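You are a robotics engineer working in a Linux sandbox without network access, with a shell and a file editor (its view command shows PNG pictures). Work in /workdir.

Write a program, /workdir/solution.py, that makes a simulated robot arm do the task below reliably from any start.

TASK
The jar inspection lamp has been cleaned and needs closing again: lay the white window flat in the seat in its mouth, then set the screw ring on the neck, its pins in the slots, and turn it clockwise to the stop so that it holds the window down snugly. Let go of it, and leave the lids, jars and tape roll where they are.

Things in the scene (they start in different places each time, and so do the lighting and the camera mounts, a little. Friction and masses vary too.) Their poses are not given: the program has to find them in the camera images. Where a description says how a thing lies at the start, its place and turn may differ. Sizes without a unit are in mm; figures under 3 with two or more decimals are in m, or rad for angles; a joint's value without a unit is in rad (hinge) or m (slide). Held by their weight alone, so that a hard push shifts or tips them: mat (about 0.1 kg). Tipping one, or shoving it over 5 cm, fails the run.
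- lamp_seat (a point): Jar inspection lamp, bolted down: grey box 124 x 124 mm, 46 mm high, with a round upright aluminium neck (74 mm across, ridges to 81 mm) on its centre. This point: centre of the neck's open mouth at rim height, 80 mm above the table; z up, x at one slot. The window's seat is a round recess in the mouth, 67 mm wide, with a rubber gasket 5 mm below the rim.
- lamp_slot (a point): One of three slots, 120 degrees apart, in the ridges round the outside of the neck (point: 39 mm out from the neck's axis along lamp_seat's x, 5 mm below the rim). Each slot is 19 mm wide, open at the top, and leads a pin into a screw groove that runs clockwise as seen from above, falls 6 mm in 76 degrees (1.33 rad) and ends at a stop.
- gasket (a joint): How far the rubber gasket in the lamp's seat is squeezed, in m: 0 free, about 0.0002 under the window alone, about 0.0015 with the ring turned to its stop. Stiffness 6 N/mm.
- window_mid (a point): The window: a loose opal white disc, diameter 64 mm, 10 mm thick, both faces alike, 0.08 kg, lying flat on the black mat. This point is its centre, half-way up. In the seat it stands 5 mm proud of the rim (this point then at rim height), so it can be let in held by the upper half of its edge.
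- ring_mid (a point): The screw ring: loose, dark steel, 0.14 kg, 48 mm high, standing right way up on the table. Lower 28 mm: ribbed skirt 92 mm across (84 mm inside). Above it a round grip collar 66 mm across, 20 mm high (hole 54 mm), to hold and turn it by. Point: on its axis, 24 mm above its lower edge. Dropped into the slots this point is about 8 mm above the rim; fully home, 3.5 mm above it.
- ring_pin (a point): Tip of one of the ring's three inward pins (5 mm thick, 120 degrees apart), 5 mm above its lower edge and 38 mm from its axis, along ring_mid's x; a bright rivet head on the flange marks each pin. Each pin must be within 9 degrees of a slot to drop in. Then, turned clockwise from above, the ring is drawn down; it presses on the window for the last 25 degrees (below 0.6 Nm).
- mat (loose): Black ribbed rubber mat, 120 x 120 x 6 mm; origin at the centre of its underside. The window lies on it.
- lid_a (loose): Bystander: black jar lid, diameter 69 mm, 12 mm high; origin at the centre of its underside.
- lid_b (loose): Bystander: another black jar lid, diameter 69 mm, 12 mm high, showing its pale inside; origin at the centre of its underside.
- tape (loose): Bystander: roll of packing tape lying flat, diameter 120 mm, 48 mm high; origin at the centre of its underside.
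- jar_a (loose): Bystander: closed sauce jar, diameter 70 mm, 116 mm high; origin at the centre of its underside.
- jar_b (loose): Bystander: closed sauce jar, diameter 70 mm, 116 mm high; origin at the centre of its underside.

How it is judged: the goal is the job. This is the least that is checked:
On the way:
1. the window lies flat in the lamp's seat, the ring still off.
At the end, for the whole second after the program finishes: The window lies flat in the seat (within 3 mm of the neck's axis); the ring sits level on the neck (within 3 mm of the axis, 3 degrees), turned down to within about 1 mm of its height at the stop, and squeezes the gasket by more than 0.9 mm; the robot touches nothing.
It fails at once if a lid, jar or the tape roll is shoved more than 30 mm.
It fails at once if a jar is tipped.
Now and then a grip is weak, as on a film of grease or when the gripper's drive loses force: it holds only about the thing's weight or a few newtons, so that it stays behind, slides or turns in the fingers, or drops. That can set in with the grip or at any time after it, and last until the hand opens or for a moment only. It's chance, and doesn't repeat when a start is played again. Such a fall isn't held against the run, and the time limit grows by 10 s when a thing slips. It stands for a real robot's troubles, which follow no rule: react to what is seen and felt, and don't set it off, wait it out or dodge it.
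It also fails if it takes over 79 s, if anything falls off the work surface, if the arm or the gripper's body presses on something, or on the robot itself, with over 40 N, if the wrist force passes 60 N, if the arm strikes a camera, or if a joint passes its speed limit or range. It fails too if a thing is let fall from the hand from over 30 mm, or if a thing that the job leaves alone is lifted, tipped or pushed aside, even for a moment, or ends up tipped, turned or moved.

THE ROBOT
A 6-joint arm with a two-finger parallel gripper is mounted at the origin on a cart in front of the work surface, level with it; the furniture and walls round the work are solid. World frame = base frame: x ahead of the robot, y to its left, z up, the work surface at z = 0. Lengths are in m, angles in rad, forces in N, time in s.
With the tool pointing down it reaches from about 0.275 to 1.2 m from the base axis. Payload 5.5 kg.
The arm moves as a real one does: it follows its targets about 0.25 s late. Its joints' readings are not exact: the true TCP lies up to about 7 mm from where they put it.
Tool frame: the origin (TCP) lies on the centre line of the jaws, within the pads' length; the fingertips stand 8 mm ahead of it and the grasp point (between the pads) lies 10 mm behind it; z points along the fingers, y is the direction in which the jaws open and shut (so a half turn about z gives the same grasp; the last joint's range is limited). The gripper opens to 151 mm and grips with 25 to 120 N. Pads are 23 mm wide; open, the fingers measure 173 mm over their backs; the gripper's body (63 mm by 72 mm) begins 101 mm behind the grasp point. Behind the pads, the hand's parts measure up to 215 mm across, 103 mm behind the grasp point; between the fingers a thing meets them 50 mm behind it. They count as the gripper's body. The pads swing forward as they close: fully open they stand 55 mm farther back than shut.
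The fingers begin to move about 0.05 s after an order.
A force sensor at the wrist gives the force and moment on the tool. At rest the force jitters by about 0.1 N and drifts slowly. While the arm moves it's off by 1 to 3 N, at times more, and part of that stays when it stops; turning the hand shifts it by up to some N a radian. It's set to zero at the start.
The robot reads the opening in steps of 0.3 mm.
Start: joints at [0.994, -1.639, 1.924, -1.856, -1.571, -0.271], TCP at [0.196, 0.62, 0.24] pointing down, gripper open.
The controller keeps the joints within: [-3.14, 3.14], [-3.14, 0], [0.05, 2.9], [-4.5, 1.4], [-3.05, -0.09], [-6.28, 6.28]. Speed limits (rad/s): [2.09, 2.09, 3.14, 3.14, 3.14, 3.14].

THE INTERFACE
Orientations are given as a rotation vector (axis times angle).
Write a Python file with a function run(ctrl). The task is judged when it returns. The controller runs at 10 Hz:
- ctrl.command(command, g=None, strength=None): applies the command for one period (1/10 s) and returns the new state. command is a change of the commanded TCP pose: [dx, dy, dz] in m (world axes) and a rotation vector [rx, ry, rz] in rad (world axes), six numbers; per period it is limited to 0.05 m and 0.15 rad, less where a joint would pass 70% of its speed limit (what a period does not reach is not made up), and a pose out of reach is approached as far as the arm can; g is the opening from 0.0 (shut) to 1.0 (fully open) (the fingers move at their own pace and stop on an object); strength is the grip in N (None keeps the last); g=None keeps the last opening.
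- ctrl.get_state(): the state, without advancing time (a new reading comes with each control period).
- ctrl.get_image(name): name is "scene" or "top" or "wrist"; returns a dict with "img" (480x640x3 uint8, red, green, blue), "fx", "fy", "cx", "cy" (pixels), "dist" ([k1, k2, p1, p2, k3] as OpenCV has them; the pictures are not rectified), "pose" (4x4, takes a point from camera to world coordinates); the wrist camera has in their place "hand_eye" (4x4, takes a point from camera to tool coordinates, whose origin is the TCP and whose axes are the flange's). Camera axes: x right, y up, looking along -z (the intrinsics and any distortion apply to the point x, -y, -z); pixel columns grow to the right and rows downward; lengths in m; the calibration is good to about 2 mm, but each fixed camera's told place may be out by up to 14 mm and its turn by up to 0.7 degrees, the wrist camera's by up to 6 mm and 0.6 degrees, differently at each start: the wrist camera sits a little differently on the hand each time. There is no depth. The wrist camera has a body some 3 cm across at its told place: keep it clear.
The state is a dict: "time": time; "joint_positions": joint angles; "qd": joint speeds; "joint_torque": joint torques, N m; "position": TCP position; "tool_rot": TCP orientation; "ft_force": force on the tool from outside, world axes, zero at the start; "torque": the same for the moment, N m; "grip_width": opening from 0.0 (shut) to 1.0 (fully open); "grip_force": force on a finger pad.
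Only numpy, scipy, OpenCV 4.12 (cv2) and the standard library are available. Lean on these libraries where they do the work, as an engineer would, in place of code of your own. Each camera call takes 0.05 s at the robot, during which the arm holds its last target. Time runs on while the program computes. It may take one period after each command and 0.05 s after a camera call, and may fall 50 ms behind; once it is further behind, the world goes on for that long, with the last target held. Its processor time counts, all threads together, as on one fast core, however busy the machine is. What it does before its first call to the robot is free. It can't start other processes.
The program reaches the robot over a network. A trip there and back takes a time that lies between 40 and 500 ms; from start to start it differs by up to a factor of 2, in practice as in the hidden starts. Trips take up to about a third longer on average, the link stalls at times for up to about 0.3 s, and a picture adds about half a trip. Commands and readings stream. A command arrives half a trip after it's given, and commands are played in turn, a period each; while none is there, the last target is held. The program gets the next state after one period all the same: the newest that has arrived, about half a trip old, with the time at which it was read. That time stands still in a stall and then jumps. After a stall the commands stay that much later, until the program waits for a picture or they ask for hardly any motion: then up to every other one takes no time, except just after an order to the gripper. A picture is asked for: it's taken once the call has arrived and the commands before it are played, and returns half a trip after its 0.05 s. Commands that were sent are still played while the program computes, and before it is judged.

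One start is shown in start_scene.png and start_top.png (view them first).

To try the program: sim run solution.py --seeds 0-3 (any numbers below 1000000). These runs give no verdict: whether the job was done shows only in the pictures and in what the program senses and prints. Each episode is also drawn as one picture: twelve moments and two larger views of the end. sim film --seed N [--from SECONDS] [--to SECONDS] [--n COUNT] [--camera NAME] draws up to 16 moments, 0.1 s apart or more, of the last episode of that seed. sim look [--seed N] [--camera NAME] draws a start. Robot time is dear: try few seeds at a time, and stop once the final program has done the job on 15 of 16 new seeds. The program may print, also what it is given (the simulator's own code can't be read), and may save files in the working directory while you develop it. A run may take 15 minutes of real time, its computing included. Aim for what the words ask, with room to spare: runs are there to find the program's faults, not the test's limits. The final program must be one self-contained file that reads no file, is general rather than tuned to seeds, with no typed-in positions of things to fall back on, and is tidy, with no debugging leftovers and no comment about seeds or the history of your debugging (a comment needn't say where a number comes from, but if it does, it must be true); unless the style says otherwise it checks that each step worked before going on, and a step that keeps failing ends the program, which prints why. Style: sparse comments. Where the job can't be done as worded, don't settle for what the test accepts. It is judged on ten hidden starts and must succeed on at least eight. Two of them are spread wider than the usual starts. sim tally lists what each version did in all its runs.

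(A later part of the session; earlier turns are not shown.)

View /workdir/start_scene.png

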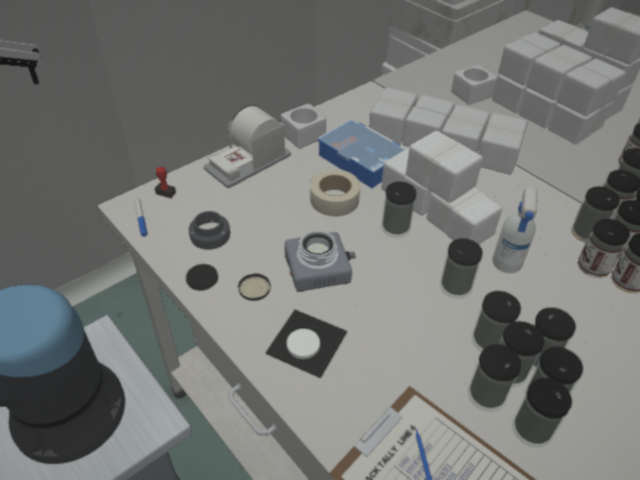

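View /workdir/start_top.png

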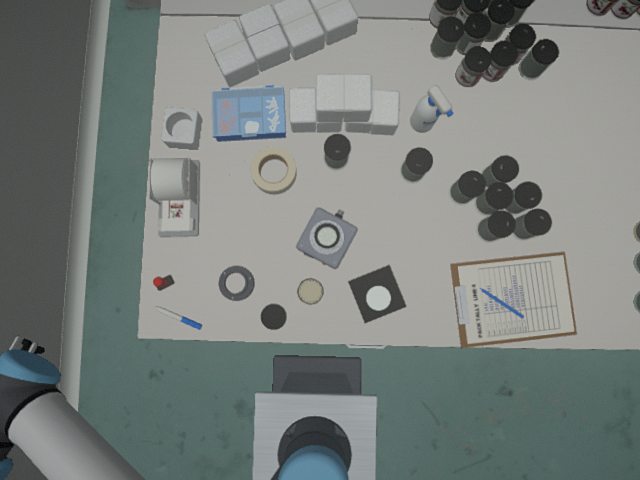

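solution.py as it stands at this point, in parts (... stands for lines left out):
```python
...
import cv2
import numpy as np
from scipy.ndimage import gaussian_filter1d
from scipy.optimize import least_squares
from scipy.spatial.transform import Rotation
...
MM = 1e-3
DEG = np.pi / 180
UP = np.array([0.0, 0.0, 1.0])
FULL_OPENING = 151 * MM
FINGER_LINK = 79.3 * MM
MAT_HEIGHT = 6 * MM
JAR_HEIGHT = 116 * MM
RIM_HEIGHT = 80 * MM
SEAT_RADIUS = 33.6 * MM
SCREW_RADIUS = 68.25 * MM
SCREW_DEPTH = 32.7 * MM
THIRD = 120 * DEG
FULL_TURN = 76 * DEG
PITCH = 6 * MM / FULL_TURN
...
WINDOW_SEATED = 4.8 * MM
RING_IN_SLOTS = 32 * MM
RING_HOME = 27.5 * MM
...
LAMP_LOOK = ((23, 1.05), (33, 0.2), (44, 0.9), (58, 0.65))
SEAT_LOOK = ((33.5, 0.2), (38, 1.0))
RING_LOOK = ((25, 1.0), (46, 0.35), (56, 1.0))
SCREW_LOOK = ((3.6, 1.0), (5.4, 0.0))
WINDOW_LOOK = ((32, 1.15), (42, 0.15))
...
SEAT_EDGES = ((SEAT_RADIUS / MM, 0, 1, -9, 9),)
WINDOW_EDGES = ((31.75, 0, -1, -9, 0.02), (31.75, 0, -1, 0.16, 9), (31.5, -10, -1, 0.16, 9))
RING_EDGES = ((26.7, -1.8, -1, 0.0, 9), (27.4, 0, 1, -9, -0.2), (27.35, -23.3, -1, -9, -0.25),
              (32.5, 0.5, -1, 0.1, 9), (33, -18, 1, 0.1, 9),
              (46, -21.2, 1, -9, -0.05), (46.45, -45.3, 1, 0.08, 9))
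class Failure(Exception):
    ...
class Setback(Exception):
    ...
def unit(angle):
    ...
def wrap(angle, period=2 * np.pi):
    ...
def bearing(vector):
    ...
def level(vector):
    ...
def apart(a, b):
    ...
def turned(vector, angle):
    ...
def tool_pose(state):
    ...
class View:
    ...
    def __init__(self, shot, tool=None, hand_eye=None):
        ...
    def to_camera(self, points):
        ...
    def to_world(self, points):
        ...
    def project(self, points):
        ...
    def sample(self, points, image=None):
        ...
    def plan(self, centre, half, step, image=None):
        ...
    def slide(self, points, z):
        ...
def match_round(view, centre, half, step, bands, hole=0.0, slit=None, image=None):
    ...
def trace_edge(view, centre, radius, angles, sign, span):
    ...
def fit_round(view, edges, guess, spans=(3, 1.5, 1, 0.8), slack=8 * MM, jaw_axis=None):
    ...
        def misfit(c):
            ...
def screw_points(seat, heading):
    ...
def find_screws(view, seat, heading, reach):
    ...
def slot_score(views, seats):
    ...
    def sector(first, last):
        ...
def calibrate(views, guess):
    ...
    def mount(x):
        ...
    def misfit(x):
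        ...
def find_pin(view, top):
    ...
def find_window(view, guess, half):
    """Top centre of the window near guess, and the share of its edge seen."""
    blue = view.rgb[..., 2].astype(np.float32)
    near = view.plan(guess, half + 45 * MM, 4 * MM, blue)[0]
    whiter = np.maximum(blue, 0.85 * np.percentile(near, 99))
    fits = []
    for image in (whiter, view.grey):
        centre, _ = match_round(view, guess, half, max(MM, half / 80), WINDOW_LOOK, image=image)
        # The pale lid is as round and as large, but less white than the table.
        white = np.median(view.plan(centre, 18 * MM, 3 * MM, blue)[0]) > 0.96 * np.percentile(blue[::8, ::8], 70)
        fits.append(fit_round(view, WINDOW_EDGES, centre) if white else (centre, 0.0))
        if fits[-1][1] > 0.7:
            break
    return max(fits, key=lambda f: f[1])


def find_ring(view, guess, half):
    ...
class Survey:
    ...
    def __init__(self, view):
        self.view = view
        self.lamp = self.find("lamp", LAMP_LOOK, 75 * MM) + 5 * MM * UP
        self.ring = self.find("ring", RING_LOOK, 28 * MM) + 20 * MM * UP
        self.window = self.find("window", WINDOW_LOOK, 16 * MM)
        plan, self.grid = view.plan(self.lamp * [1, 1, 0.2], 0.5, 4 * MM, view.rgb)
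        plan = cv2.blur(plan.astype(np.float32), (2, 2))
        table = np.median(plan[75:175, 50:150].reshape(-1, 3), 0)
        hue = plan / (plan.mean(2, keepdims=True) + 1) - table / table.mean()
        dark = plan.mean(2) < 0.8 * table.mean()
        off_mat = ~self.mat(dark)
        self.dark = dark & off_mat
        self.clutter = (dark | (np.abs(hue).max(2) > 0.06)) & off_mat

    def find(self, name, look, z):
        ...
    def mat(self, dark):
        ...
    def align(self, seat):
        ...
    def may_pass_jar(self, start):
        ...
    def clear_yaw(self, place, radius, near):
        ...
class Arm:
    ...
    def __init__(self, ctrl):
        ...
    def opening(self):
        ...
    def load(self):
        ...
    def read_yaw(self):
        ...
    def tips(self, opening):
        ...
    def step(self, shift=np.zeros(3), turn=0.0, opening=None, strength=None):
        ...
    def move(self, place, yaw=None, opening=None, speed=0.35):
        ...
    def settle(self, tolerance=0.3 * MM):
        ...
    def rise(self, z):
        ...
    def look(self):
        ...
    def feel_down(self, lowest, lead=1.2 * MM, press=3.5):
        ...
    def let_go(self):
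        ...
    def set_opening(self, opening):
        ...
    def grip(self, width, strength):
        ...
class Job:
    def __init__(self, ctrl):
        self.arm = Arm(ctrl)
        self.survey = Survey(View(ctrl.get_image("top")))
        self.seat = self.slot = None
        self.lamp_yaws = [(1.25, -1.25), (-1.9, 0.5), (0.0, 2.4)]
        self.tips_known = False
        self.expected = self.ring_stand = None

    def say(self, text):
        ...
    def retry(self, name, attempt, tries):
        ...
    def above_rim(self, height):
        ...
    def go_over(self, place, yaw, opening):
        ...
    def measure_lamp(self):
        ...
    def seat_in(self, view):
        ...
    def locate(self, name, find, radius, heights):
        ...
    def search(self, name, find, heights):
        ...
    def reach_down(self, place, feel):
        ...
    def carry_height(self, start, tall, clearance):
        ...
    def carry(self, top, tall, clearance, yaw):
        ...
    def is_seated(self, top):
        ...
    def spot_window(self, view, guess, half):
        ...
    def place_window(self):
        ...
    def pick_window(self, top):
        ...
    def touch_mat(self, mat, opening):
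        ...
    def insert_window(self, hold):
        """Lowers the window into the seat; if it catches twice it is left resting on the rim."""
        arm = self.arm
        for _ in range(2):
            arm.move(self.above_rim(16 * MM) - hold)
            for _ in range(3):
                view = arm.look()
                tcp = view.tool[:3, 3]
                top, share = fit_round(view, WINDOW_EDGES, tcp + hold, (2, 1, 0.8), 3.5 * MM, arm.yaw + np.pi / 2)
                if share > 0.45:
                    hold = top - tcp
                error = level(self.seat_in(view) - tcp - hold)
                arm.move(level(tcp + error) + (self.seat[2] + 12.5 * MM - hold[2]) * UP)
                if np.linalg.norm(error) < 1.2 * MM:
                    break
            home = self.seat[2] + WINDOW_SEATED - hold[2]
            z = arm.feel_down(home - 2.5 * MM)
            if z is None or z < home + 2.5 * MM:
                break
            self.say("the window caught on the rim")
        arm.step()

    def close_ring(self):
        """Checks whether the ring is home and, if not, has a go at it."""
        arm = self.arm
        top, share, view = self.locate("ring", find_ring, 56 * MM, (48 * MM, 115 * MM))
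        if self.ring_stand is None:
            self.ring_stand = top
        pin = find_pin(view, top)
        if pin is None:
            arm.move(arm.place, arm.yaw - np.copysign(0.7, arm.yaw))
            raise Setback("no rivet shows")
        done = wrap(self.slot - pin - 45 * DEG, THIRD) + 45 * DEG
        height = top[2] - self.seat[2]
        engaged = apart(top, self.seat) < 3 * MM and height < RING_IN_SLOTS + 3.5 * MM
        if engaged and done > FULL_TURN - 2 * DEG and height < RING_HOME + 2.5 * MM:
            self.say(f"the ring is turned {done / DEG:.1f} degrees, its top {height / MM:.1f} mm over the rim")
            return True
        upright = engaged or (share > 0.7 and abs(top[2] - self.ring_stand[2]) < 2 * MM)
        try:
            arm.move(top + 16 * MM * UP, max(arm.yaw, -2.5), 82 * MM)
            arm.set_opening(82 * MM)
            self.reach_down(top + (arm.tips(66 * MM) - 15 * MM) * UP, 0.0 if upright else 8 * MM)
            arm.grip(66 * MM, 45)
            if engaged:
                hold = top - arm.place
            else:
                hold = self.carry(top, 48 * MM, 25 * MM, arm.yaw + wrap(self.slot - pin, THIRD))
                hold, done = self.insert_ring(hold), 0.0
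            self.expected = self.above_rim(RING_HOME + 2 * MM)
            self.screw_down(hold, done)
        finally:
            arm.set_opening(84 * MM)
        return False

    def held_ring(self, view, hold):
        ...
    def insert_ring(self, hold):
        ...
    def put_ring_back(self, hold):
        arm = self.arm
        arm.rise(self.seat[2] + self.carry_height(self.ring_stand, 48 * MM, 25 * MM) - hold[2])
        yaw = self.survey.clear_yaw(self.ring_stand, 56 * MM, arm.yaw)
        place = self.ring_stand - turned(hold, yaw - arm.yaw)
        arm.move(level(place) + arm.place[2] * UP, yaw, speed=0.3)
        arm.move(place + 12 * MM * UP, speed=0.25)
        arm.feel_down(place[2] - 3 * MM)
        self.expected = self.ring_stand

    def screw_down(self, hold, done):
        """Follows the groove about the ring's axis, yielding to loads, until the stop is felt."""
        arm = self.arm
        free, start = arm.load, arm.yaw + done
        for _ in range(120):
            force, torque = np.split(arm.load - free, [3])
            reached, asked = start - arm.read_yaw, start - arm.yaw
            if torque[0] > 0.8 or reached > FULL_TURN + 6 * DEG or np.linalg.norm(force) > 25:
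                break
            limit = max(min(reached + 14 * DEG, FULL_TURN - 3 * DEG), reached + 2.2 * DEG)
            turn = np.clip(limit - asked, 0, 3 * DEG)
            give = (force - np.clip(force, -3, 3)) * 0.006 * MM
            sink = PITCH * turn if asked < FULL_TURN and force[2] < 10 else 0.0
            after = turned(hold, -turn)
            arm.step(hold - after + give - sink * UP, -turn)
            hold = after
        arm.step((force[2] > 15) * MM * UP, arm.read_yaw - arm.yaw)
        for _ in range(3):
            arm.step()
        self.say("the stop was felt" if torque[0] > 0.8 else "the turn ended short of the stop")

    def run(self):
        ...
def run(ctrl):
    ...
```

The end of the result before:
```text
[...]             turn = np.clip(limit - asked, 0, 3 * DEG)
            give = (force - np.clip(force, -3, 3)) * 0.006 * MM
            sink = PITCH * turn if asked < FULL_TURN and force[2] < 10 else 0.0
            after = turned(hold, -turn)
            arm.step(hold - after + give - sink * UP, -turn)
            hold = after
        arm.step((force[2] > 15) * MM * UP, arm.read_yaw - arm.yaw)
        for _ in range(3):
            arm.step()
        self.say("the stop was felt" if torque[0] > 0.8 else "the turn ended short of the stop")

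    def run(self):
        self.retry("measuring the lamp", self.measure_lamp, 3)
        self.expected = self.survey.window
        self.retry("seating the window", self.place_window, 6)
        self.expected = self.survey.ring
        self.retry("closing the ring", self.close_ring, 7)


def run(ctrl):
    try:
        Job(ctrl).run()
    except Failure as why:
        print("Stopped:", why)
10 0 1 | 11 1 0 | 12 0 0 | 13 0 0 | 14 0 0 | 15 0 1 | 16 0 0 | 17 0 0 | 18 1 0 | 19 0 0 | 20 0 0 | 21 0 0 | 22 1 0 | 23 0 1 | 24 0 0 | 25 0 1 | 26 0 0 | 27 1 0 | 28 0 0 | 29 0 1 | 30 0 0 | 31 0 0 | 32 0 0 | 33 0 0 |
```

```bash
cd /workdir; python3 - <<'E'
for f in('solution.py','debug_version.py'):
    s=open(f).read()
    def R(a,b):
        global s
        assert a in s,a
        s=s.replace(a,b)
    R("""        white = np.median(view.plan(centre, 18 * MM, 3 * MM, blue)[0]) > 0.96 * np.percentile(blue[::8, ::8], 70)
""","""        white = np.median(view.plan(centre, 18 * MM, 3 * MM, blue)[0]) > 0.96 * table
""")
    R("    whiter = np.maximum","    table = np.percentile(blue[::8, ::8], 70)\n    whiter = np.maximum")
    R("(2, 1, 0.8), 3.5 * MM, arm.yaw + np.pi / 2)","(2, 1, 0.8), 3.5 * MM,\n                                       arm.yaw + np.pi / 2)")
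    R("arm.move(place + 12 * MM * UP, speed=0.25)","arm.move(place + 17 * MM * UP, speed=0.25)")
    R("        self.view = view\n        self.lamp","        self.view = view\n        self.lamp")
    R("the turn ended short of the stop","the turn ended with no stop felt")
    open(f,'w').write(s)
E
sim run solution.py --seeds 1000-1007
```

```text
seed 1000: ran (48.32 s, 0.07 s of it while the program computed)
  peaks (forces smoothed over 0.04 s; joint_speed as a share of its limit): {'wrist_N': 30.6, 'joint_speed': 0.54}
  printed:
      6.7 s  measuring the lamp: done
     24.0 s  the window lies 0.2 mm off the axis, its top 4.1 mm over the rim
     24.0 s  seating the window: done
     45.3 s  the stop was felt
     47.0 s  the ring is turned 76.1 degrees, its top 27.4 mm over the rim
     47.0 s  closing the ring: done
seed 1001: ran (54.05 s, 0.06 s of it while the program computed)
  peaks (forces smoothed over 0.04 s; joint_speed as a share of its limit): {'wrist_N': 29.8, 'joint_speed': 0.44}
  printed:
      7.5 s  measuring the lamp: done
     25.6 s  the window lies 0.3 mm off the axis, its top 4.3 mm over the rim
     25.6 s  seating the window: done
     50.5 s  the stop was felt
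     52.7 s  the ring is turned 76.3 degrees, its top 27.9 mm over the rim
     52.7 s  closing the ring: done
seed 1002: ran (46.73 s, 0.12 s of it while the program computed)
  peaks (forces smoothed over 0.04 s; joint_speed as a share of its limit): {'wrist_N': 24.17, 'joint_speed': 0.44}
  printed:
      6.7 s  measuring the lamp: done
     22.8 s  the window lies 0.6 mm off the axis, its top 3.8 mm over the rim
     22.8 s  seating the window: done
     43.7 s  the stop was felt
     45.4 s  the ring is turned 76.5 degrees, its top 28.2 mm over the rim
     45.4 s  closing the ring: done
seed 1003: ran (49.13 s)
  peaks (forces smoothed over 0.04 s; joint_speed as a share of its limit): {'wrist_N': 18.01, 'joint_speed': 0.44}
  printed:
      6.8 s  measuring the lamp: done
     23.9 s  the window lies 0.2 mm off the axis, its top 4.3 mm over the rim
     23.9 s  seating the window: done
     45.9 s  the stop was felt
     47.8 s  the ring is turned 76.2 degrees, its top 28.1 mm over the rim
     47.8 s  closing the ring: done
seed 1004: ran (51.94 s, 0.07 s of it while the program computed)
  peaks (forces smoothed over 0.04 s; joint_speed as a share of its limit): {'wrist_N': 24.56, 'joint_speed': 0.45}
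  printed:
      6.9 s  measuring the lamp: done
     25.5 s  the window lies 0.6 mm off the axis, its top 4.0 mm over the rim
     25.5 s  seating the window: done
     48.7 s  the turn ended with no stop felt
     50.6 s  the ring is turned 74.9 degrees, its top 28.1 mm over the rim
     50.6 s  closing the ring: done
seed 1005: ran (52.03 s, 0.07 s of it while the program computed)
  peaks (forces smoothed over 0.04 s; joint_speed as a share of its limit): {'wrist_N': 18.86, 'joint_speed': 0.44}
  printed:
      7.0 s  measuring the lamp: done
     24.5 s  the window lies 0.5 mm off the axis, its top 4.8 mm over the rim
     24.5 s  seating the window: done
     48.5 s  the stop was felt
     50.6 s  the ring is turned 76.1 degrees, its top 28.2 mm over the rim
     50.6 s  closing the ring: done
seed 1006: ran (58.42 s, 0.06 s of it while the program computed)
  peaks (forces smoothed over 0.04 s; joint_speed as a share of its limit): {'wrist_N': 28.55, 'joint_speed': 0.44}
  printed:
      7.2 s  measuring the lamp: done
     16.7 s  seating the window: the grip is too weak
     31.9 s  the window lies 0.5 mm off the axis, its top 4.5 mm over the rim
     31.9 s  seating the window: done
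     55.1 s  the stop was felt
     57.0 s  the ring is turned 76.4 degrees, its top 28.1 mm over the rim
     57.0 s  closing the ring: done
seed 1007: ran (51.09 s, 0.08 s of it while the program computed)
  peaks (forces smoothed over 0.04 s; joint_speed as a share of its limit): {'wrist_N': 22.38, 'joint_speed': 0.44}
  printed:
      7.0 s  measuring the lamp: done
     24.7 s  the window lies 0.5 mm off the axis, its top 4.0 mm over the rim
     24.7 s  seating the window: done
     47.8 s  the stop was felt
     49.7 s  the ring is turned 76.1 degrees, its top 27.8 mm over the rim
     49.7 s  closing the ring: done
seed 1000 drawn, picture: /workdir/pics/film_44_1000.png
seed 1001 drawn, picture: /workdir/pics/film_44_1001.png
seed 1002 drawn, picture: /workdir/pics/film_44_1002.png
seed 1003 drawn, picture: /workdir/pics/film_44_1003.png
seed 1004 drawn, picture: /workdir/pics/film_44_1004.png
seed 1005 drawn, picture: /workdir/pics/film_44_1005.png
seed 1006 drawn, picture: /workdir/pics/film_44_1006.png
seed 1007 drawn, picture: /workdir/pics/film_44_1007.png
8 run
```

```bash
cd /workdir; python3 - <<'E'
for f in('solution.py','debug_version.py'):
    s=open(f).read()
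    def R(a,b):
        global s
        assert a in s,a
        s=s.replace(a,b)
    R("        self.tips_known = False\n","        self.tips_known = self.stop_felt = False\n")
    R("""        self.say("the stop was felt" if torque[0] > 0.8 else""","""        self.stop_felt = torque[0] > 0.8
        self.say("the stop was felt" if self.stop_felt else""")
    R("""        if engaged and done > FULL_TURN - 2 * DEG and height""","""        least = FULL_TURN - (2 * DEG if self.stop_felt else 0.0)
        if engaged and done > least and height""")
    open(f,'w').write(s)
E
sim film --seed 1004 --from 43 --to 49.5 --n 12 --camera wrist; sed 's/_ % 12 == 11/_ % 3 == 2/' debug_version.py | cat - dbg_tail.py > dev.py;  sim run dev.py --seeds 1004 | tail -28
```

```text
picture: /workdir/pics/part_0_1004.png
    DBG screws [0.2 0.  0.2 0.  0.2 0. ]
    DBG err [  0.19  -0.08 -49.83] -0.07605246202428836
    DBG touch 102.09301455504878 [-0.22  0.11  3.6 ] 42.6
    DBG floor 102.8283531289554
    DBG turn 43.60 6.0 -0.0 [ 0.05 -0.03  0.07] [0.]
    DBG turn 43.90 14.7 2.4 [0.67 0.23 0.33] [0.01]
    DBG turn 44.21 21.2 10.4 [ 0.02 -0.09  0.07] [0.]
    DBG turn 44.50 29.0 17.3 [ 0.35 -0.62  1.23] [0.]
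    DBG turn 44.79 36.5 24.8 [0.04 1.13 0.74] [-0.01]
    DBG turn 45.10 43.9 32.3 [-0.28  0.11 -0.03] [0.]
    DBG turn 45.40 51.3 39.8 [-0.29  0.24  0.57] [-0.]
    DBG turn 45.69 59.0 47.0 [0.32 0.44 2.35] [0.]
    DBG turn 46.01 66.2 55.0 [0.3  0.67 5.91] [0.02]
    DBG turn 46.29 73.0 61.9 [-0.71  0.37  6.99] [0.03]
    DBG turn 46.60 73.0 69.5 [-0.39  0.2   9.2 ] [0.03]
    DBG turn 46.90 74.3 72.5 [-1.31 -0.19 10.37] [0.06]
    DBG turn 47.20 75.2 73.4 [-1.32  0.01  9.5 ] [0.06]
    DBG turn 47.51 76.5 74.7 [-1.36  0.59  8.51] [0.1]
    DBG turn 47.80 77.6 75.8 [-3.13  1.63  8.7 ] [0.55]
     48.3 s  the stop was felt
    DBG after 76.15064777834364 [-3.76  1.44  9.36] [0.86] [-3.65  1.12  8.31  1.78]
    DBG locate ring [532.61 -38.84 115.09] [-0.18 -0.13 -1.55] [-0.18 -0.13 27.95] 0.9259259259259259 -2.2668127786752836 50.3417
    DBG pin 127.8267 3.8623276
    DBG ring 75.92394753797572 27.9502560039578
     50.3 s  the ring is turned 75.9 degrees, its top 28.0 mm over the rim
     50.3 s  closing the ring: done
seed 1004 drawn, picture: /workdir/pics/film_45_1004.png
1 run
```

```bash
cd /workdir; sim run solution.py --seeds 2000-2007 | grep -vE 'done$|printed|drawn'; sim run solution.py --seeds 2008-2015 | grep -vE 'done$|printed|drawn'
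```

```text
seed 2000: ran (57.33 s, 0.08 s of it while the program computed)
  peaks (forces smoothed over 0.04 s; joint_speed as a share of its limit): {'wrist_N': 23.39, 'joint_speed': 0.44}
     23.6 s  the window lies 0.4 mm off the axis, its top 3.8 mm over the rim
     39.1 s  the ring caught on the neck
     54.1 s  the stop was felt
     56.0 s  the ring is turned 76.1 degrees, its top 27.9 mm over the rim
seed 2001: ran (51.21 s, 0.05 s of it while the program computed)
  peaks (forces smoothed over 0.04 s; joint_speed as a share of its limit): {'wrist_N': 24.72, 'joint_speed': 0.44}
     24.8 s  the window lies 0.3 mm off the axis, its top 3.4 mm over the rim
     47.8 s  the stop was felt
     49.9 s  the ring is turned 76.3 degrees, its top 28.1 mm over the rim
seed 2002: ran (48.73 s, 0.11 s of it while the program computed)
  peaks (forces smoothed over 0.04 s; joint_speed as a share of its limit): {'wrist_N': 22.34, 'joint_speed': 0.44}
     23.3 s  the window lies 0.3 mm off the axis, its top 4.1 mm over the rim
     45.5 s  the stop was felt
     47.4 s  the ring is turned 76.0 degrees, its top 28.1 mm over the rim
seed 2003: ran (49.69 s, 0.05 s of it while the program computed)
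  peaks (forces smoothed over 0.04 s; joint_speed as a share of its limit): {'wrist_N': 20.17, 'joint_speed': 0.44}
     23.2 s  the window lies 0.7 mm off the axis, its top 4.3 mm over the rim
     46.5 s  the stop was felt
     48.3 s  the ring is turned 75.9 degrees, its top 27.9 mm over the rim
seed 2004: ran (48.87 s, 0.05 s of it while the program computed)
  peaks (forces smoothed over 0.04 s; joint_speed as a share of its limit): {'wrist_N': 27.06, 'joint_speed': 0.44}
     23.0 s  the window lies 0.5 mm off the axis, its top 4.1 mm over the rim
     45.6 s  the stop was felt
     47.5 s  the ring is turned 76.2 degrees, its top 28.2 mm over the rim
seed 2005: ran (47.55 s, 0.05 s of it while the program computed)
  peaks (forces smoothed over 0.04 s; joint_speed as a share of its limit): {'wrist_N': 19.33, 'joint_speed': 0.45}
     23.1 s  the window lies 0.4 mm off the axis, its top 4.3 mm over the rim
     44.5 s  the stop was felt
     46.2 s  the ring is turned 76.6 degrees, its top 28.0 mm over the rim
seed 2006: ran (47.47 s, 0.06 s of it while the program computed)
  peaks (forces smoothed over 0.04 s; joint_speed as a share of its limit): {'wrist_N': 21.98, 'joint_speed': 0.45}
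     23.4 s  the window lies 0.6 mm off the axis, its top 4.1 mm over the rim
     44.5 s  the stop was felt
     46.1 s  the ring is turned 76.6 degrees, its top 27.9 mm over the rim
seed 2007: ran (49.24 s)
  peaks (forces smoothed over 0.04 s; joint_speed as a share of its limit): {'wrist_N': 22.57, 'joint_speed': 0.44}
     23.9 s  the window lies 0.4 mm off the axis, its top 4.3 mm over the rim
     46.0 s  the stop was felt
     47.9 s  the ring is turned 76.3 degrees, its top 27.6 mm over the rim
8 run
seed 2008: ran (48.69 s, 0.06 s of it while the program computed)
  peaks (forces smoothed over 0.04 s; joint_speed as a share of its limit): {'wrist_N': 18.69, 'joint_speed': 0.44}
     23.6 s  the window lies 0.5 mm off the axis, its top 4.0 mm over the rim
     45.5 s  the stop was felt
     47.4 s  the ring is turned 76.3 degrees, its top 27.9 mm over the rim
seed 2009: ran (47.89 s, 0.08 s of it while the program computed)
  peaks (forces smoothed over 0.04 s; joint_speed as a share of its limit): {'wrist_N': 23.02, 'joint_speed': 0.44}
     24.3 s  the window lies 0.4 mm off the axis, its top 3.4 mm over the rim
     44.9 s  the stop was felt
     46.5 s  the ring is turned 76.4 degrees, its top 27.9 mm over the rim
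seed 2010: ran (55.45 s, 0.06 s of it while the program computed)
  peaks (forces smoothed over 0.04 s; joint_speed as a share of its limit): {'wrist_N': 24.92, 'joint_speed': 0.53}
     15.8 s  seating the window: it slipped out of the fingers
     30.1 s  the window lies 0.3 mm off the axis, its top 4.2 mm over the rim
     52.2 s  the stop was felt
     54.1 s  the ring is turned 76.6 degrees, its top 27.8 mm over the rim
seed 2011: ran (47.98 s, 0.05 s of it while the program computed)
  peaks (forces smoothed over 0.04 s; joint_speed as a share of its limit): {'wrist_N': 20.07, 'joint_speed': 0.44}
     24.0 s  the window lies 0.5 mm off the axis, its top 4.7 mm over the rim
     45.0 s  the stop was felt
     46.6 s  the ring is turned 76.4 degrees, its top 28.0 mm over the rim
seed 2012: ran (74.41 s, 0.06 s of it while the program computed)
  peaks (forces smoothed over 0.04 s; joint_speed as a share of its limit): {'wrist_N': 24.06, 'joint_speed': 0.51}
      7.3 s  measuring the lamp: the lamp's mouth does not show clearly
     21.8 s  seating the window: the grip is too weak
     36.7 s  the window lies 0.4 mm off the axis, its top 4.0 mm over the rim
     43.7 s  closing the ring: it slipped out of the fingers
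     48.3 s  closing the ring: the grip is too weak
     71.0 s  the stop was felt
     73.0 s  the ring is turned 76.5 degrees, its top 27.7 mm over the rim
seed 2013: ran (49.52 s)
  peaks (forces smoothed over 0.04 s; joint_speed as a share of its limit): {'wrist_N': 16.82, 'joint_speed': 0.44}
     23.6 s  the window lies 0.3 mm off the axis, its top 4.1 mm over the rim
     46.3 s  the stop was felt
     48.2 s  the ring is turned 75.9 degrees, its top 27.8 mm over the rim
seed 2014: ran (49.63 s)
  peaks (forces smoothed over 0.04 s; joint_speed as a share of its limit): {'wrist_N': 19.98, 'joint_speed': 0.44}
     23.9 s  the window lies 0.3 mm off the axis, its top 4.3 mm over the rim
     46.6 s  the stop was felt
     48.3 s  the ring is turned 76.4 degrees, its top 28.0 mm over the rim
seed 2015: ran (48.71 s, 0.05 s of it while the program computed)
  peaks (forces smoothed over 0.04 s; joint_speed as a share of its limit): {'wrist_N': 17.72, 'joint_speed': 0.44}
     22.9 s  the window lies 0.3 mm off the axis, its top 3.9 mm over the rim
     45.5 s  the stop was felt
     47.4 s  the ring is turned 75.9 degrees, its top 28.0 mm over the rim
8 run
```

```bash
cd /workdir; python3 - <<'E'
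import cv2,glob,numpy as np
o=[]
for s in range(2000,2016):
    i=cv2.imread(glob.glob(f'pics/film_*_{s}.png')[0])
    a=np.hstack([np.vstack([i[0:225,0:300],i[450:675,900:1200]])[:,50:],i[675:1125,100:430]]);cv2.putText(a,str(s),(260,25),0,.7,(0,0,255),2);o.append(cv2.resize(a,None,fx=.85,fy=.85,interpolation=cv2.INTER_AREA))
cv2.imwrite('m.png',np.vstack([np.hstack(o[k:k+4]) for k in range(0,16,4)]))
E
sim film --seed 2000 --from 33 --to 44 --n 12 --camera wrist; sim tally | tail -8; grep -nE 'DBG|seed|open\(' solution.py; wc -l solution.py
```

View /workdir/m.png

```text
picture: /workdir/pics/part_1_2000.png
version 10, probe.py: 12 runs, on seeds 10-21; peak wrist force 2 N, highest fall 0 mm, largest shift of a thing to be left alone 0 mm
version 11, dev.py: 4 runs, on seeds 4,12,17,20; peak wrist force 62 N, highest fall 0 mm, largest shift of a thing to be left alone 0 mm
version 12, dev.py: 6 runs, on seeds 6-9,12,20; peak wrist force 26 N, highest fall 0 mm, largest shift of a thing to be left alone 0 mm
version 13, stage.py: 1 runs, on seeds 30; peak wrist force 24 N, highest fall 0 mm, largest shift of a thing to be left alone 0 mm
version 14, stage.py: 1 runs, on seeds 31; peak wrist force 31 N, highest fall 0 mm, largest shift of a thing to be left alone 0 mm
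version 15, solution.py: 8 runs, on seeds 1000-1007; peak wrist force 31 N, highest fall 0 mm, largest shift of a thing to be left alone 0 mm
version 16, dev.py: 1 runs, on seeds 1004; peak wrist force 24 N, highest fall 0 mm, largest shift of a thing to be left alone 0 mm
version 17, solution.py as it stands: 16 runs, on seeds 2000-2015; peak wrist force 27 N, highest fall 4 mm, largest shift of a thing to be left alone 0 mm
842 solution.py
```

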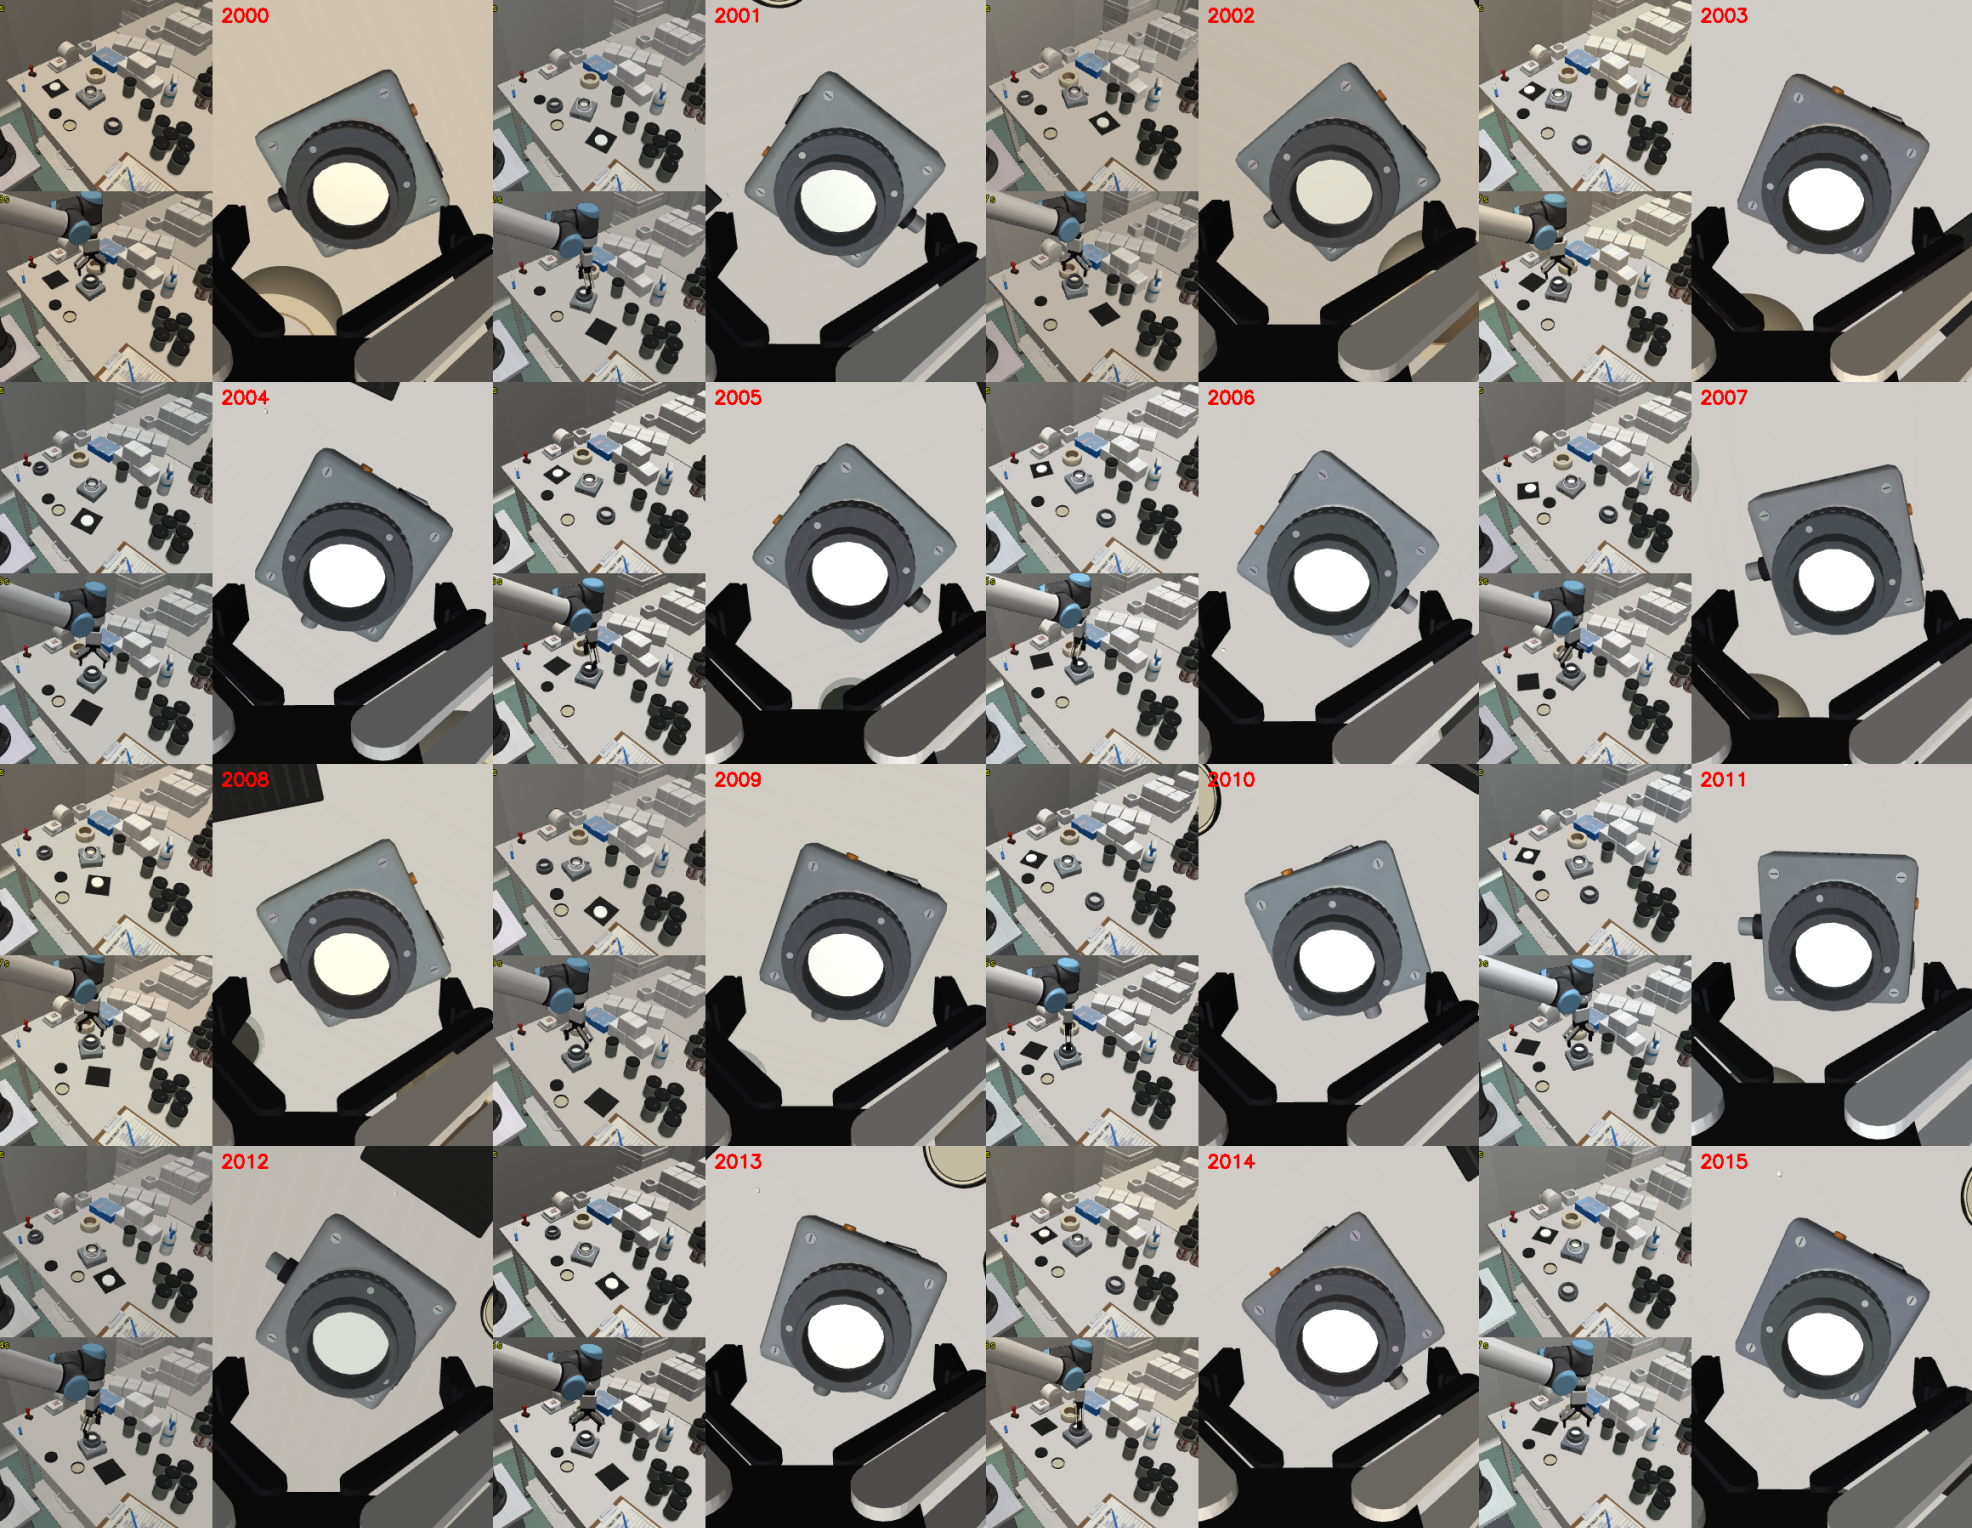

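View /workdir/pics/part_1_2000.png

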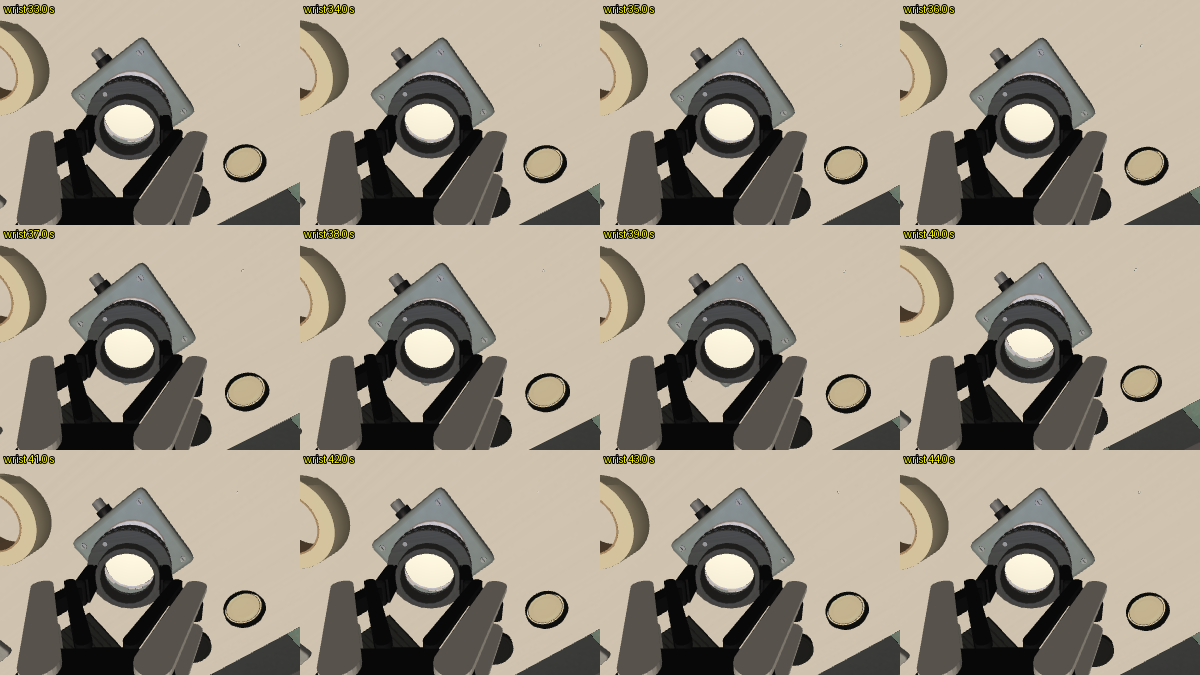

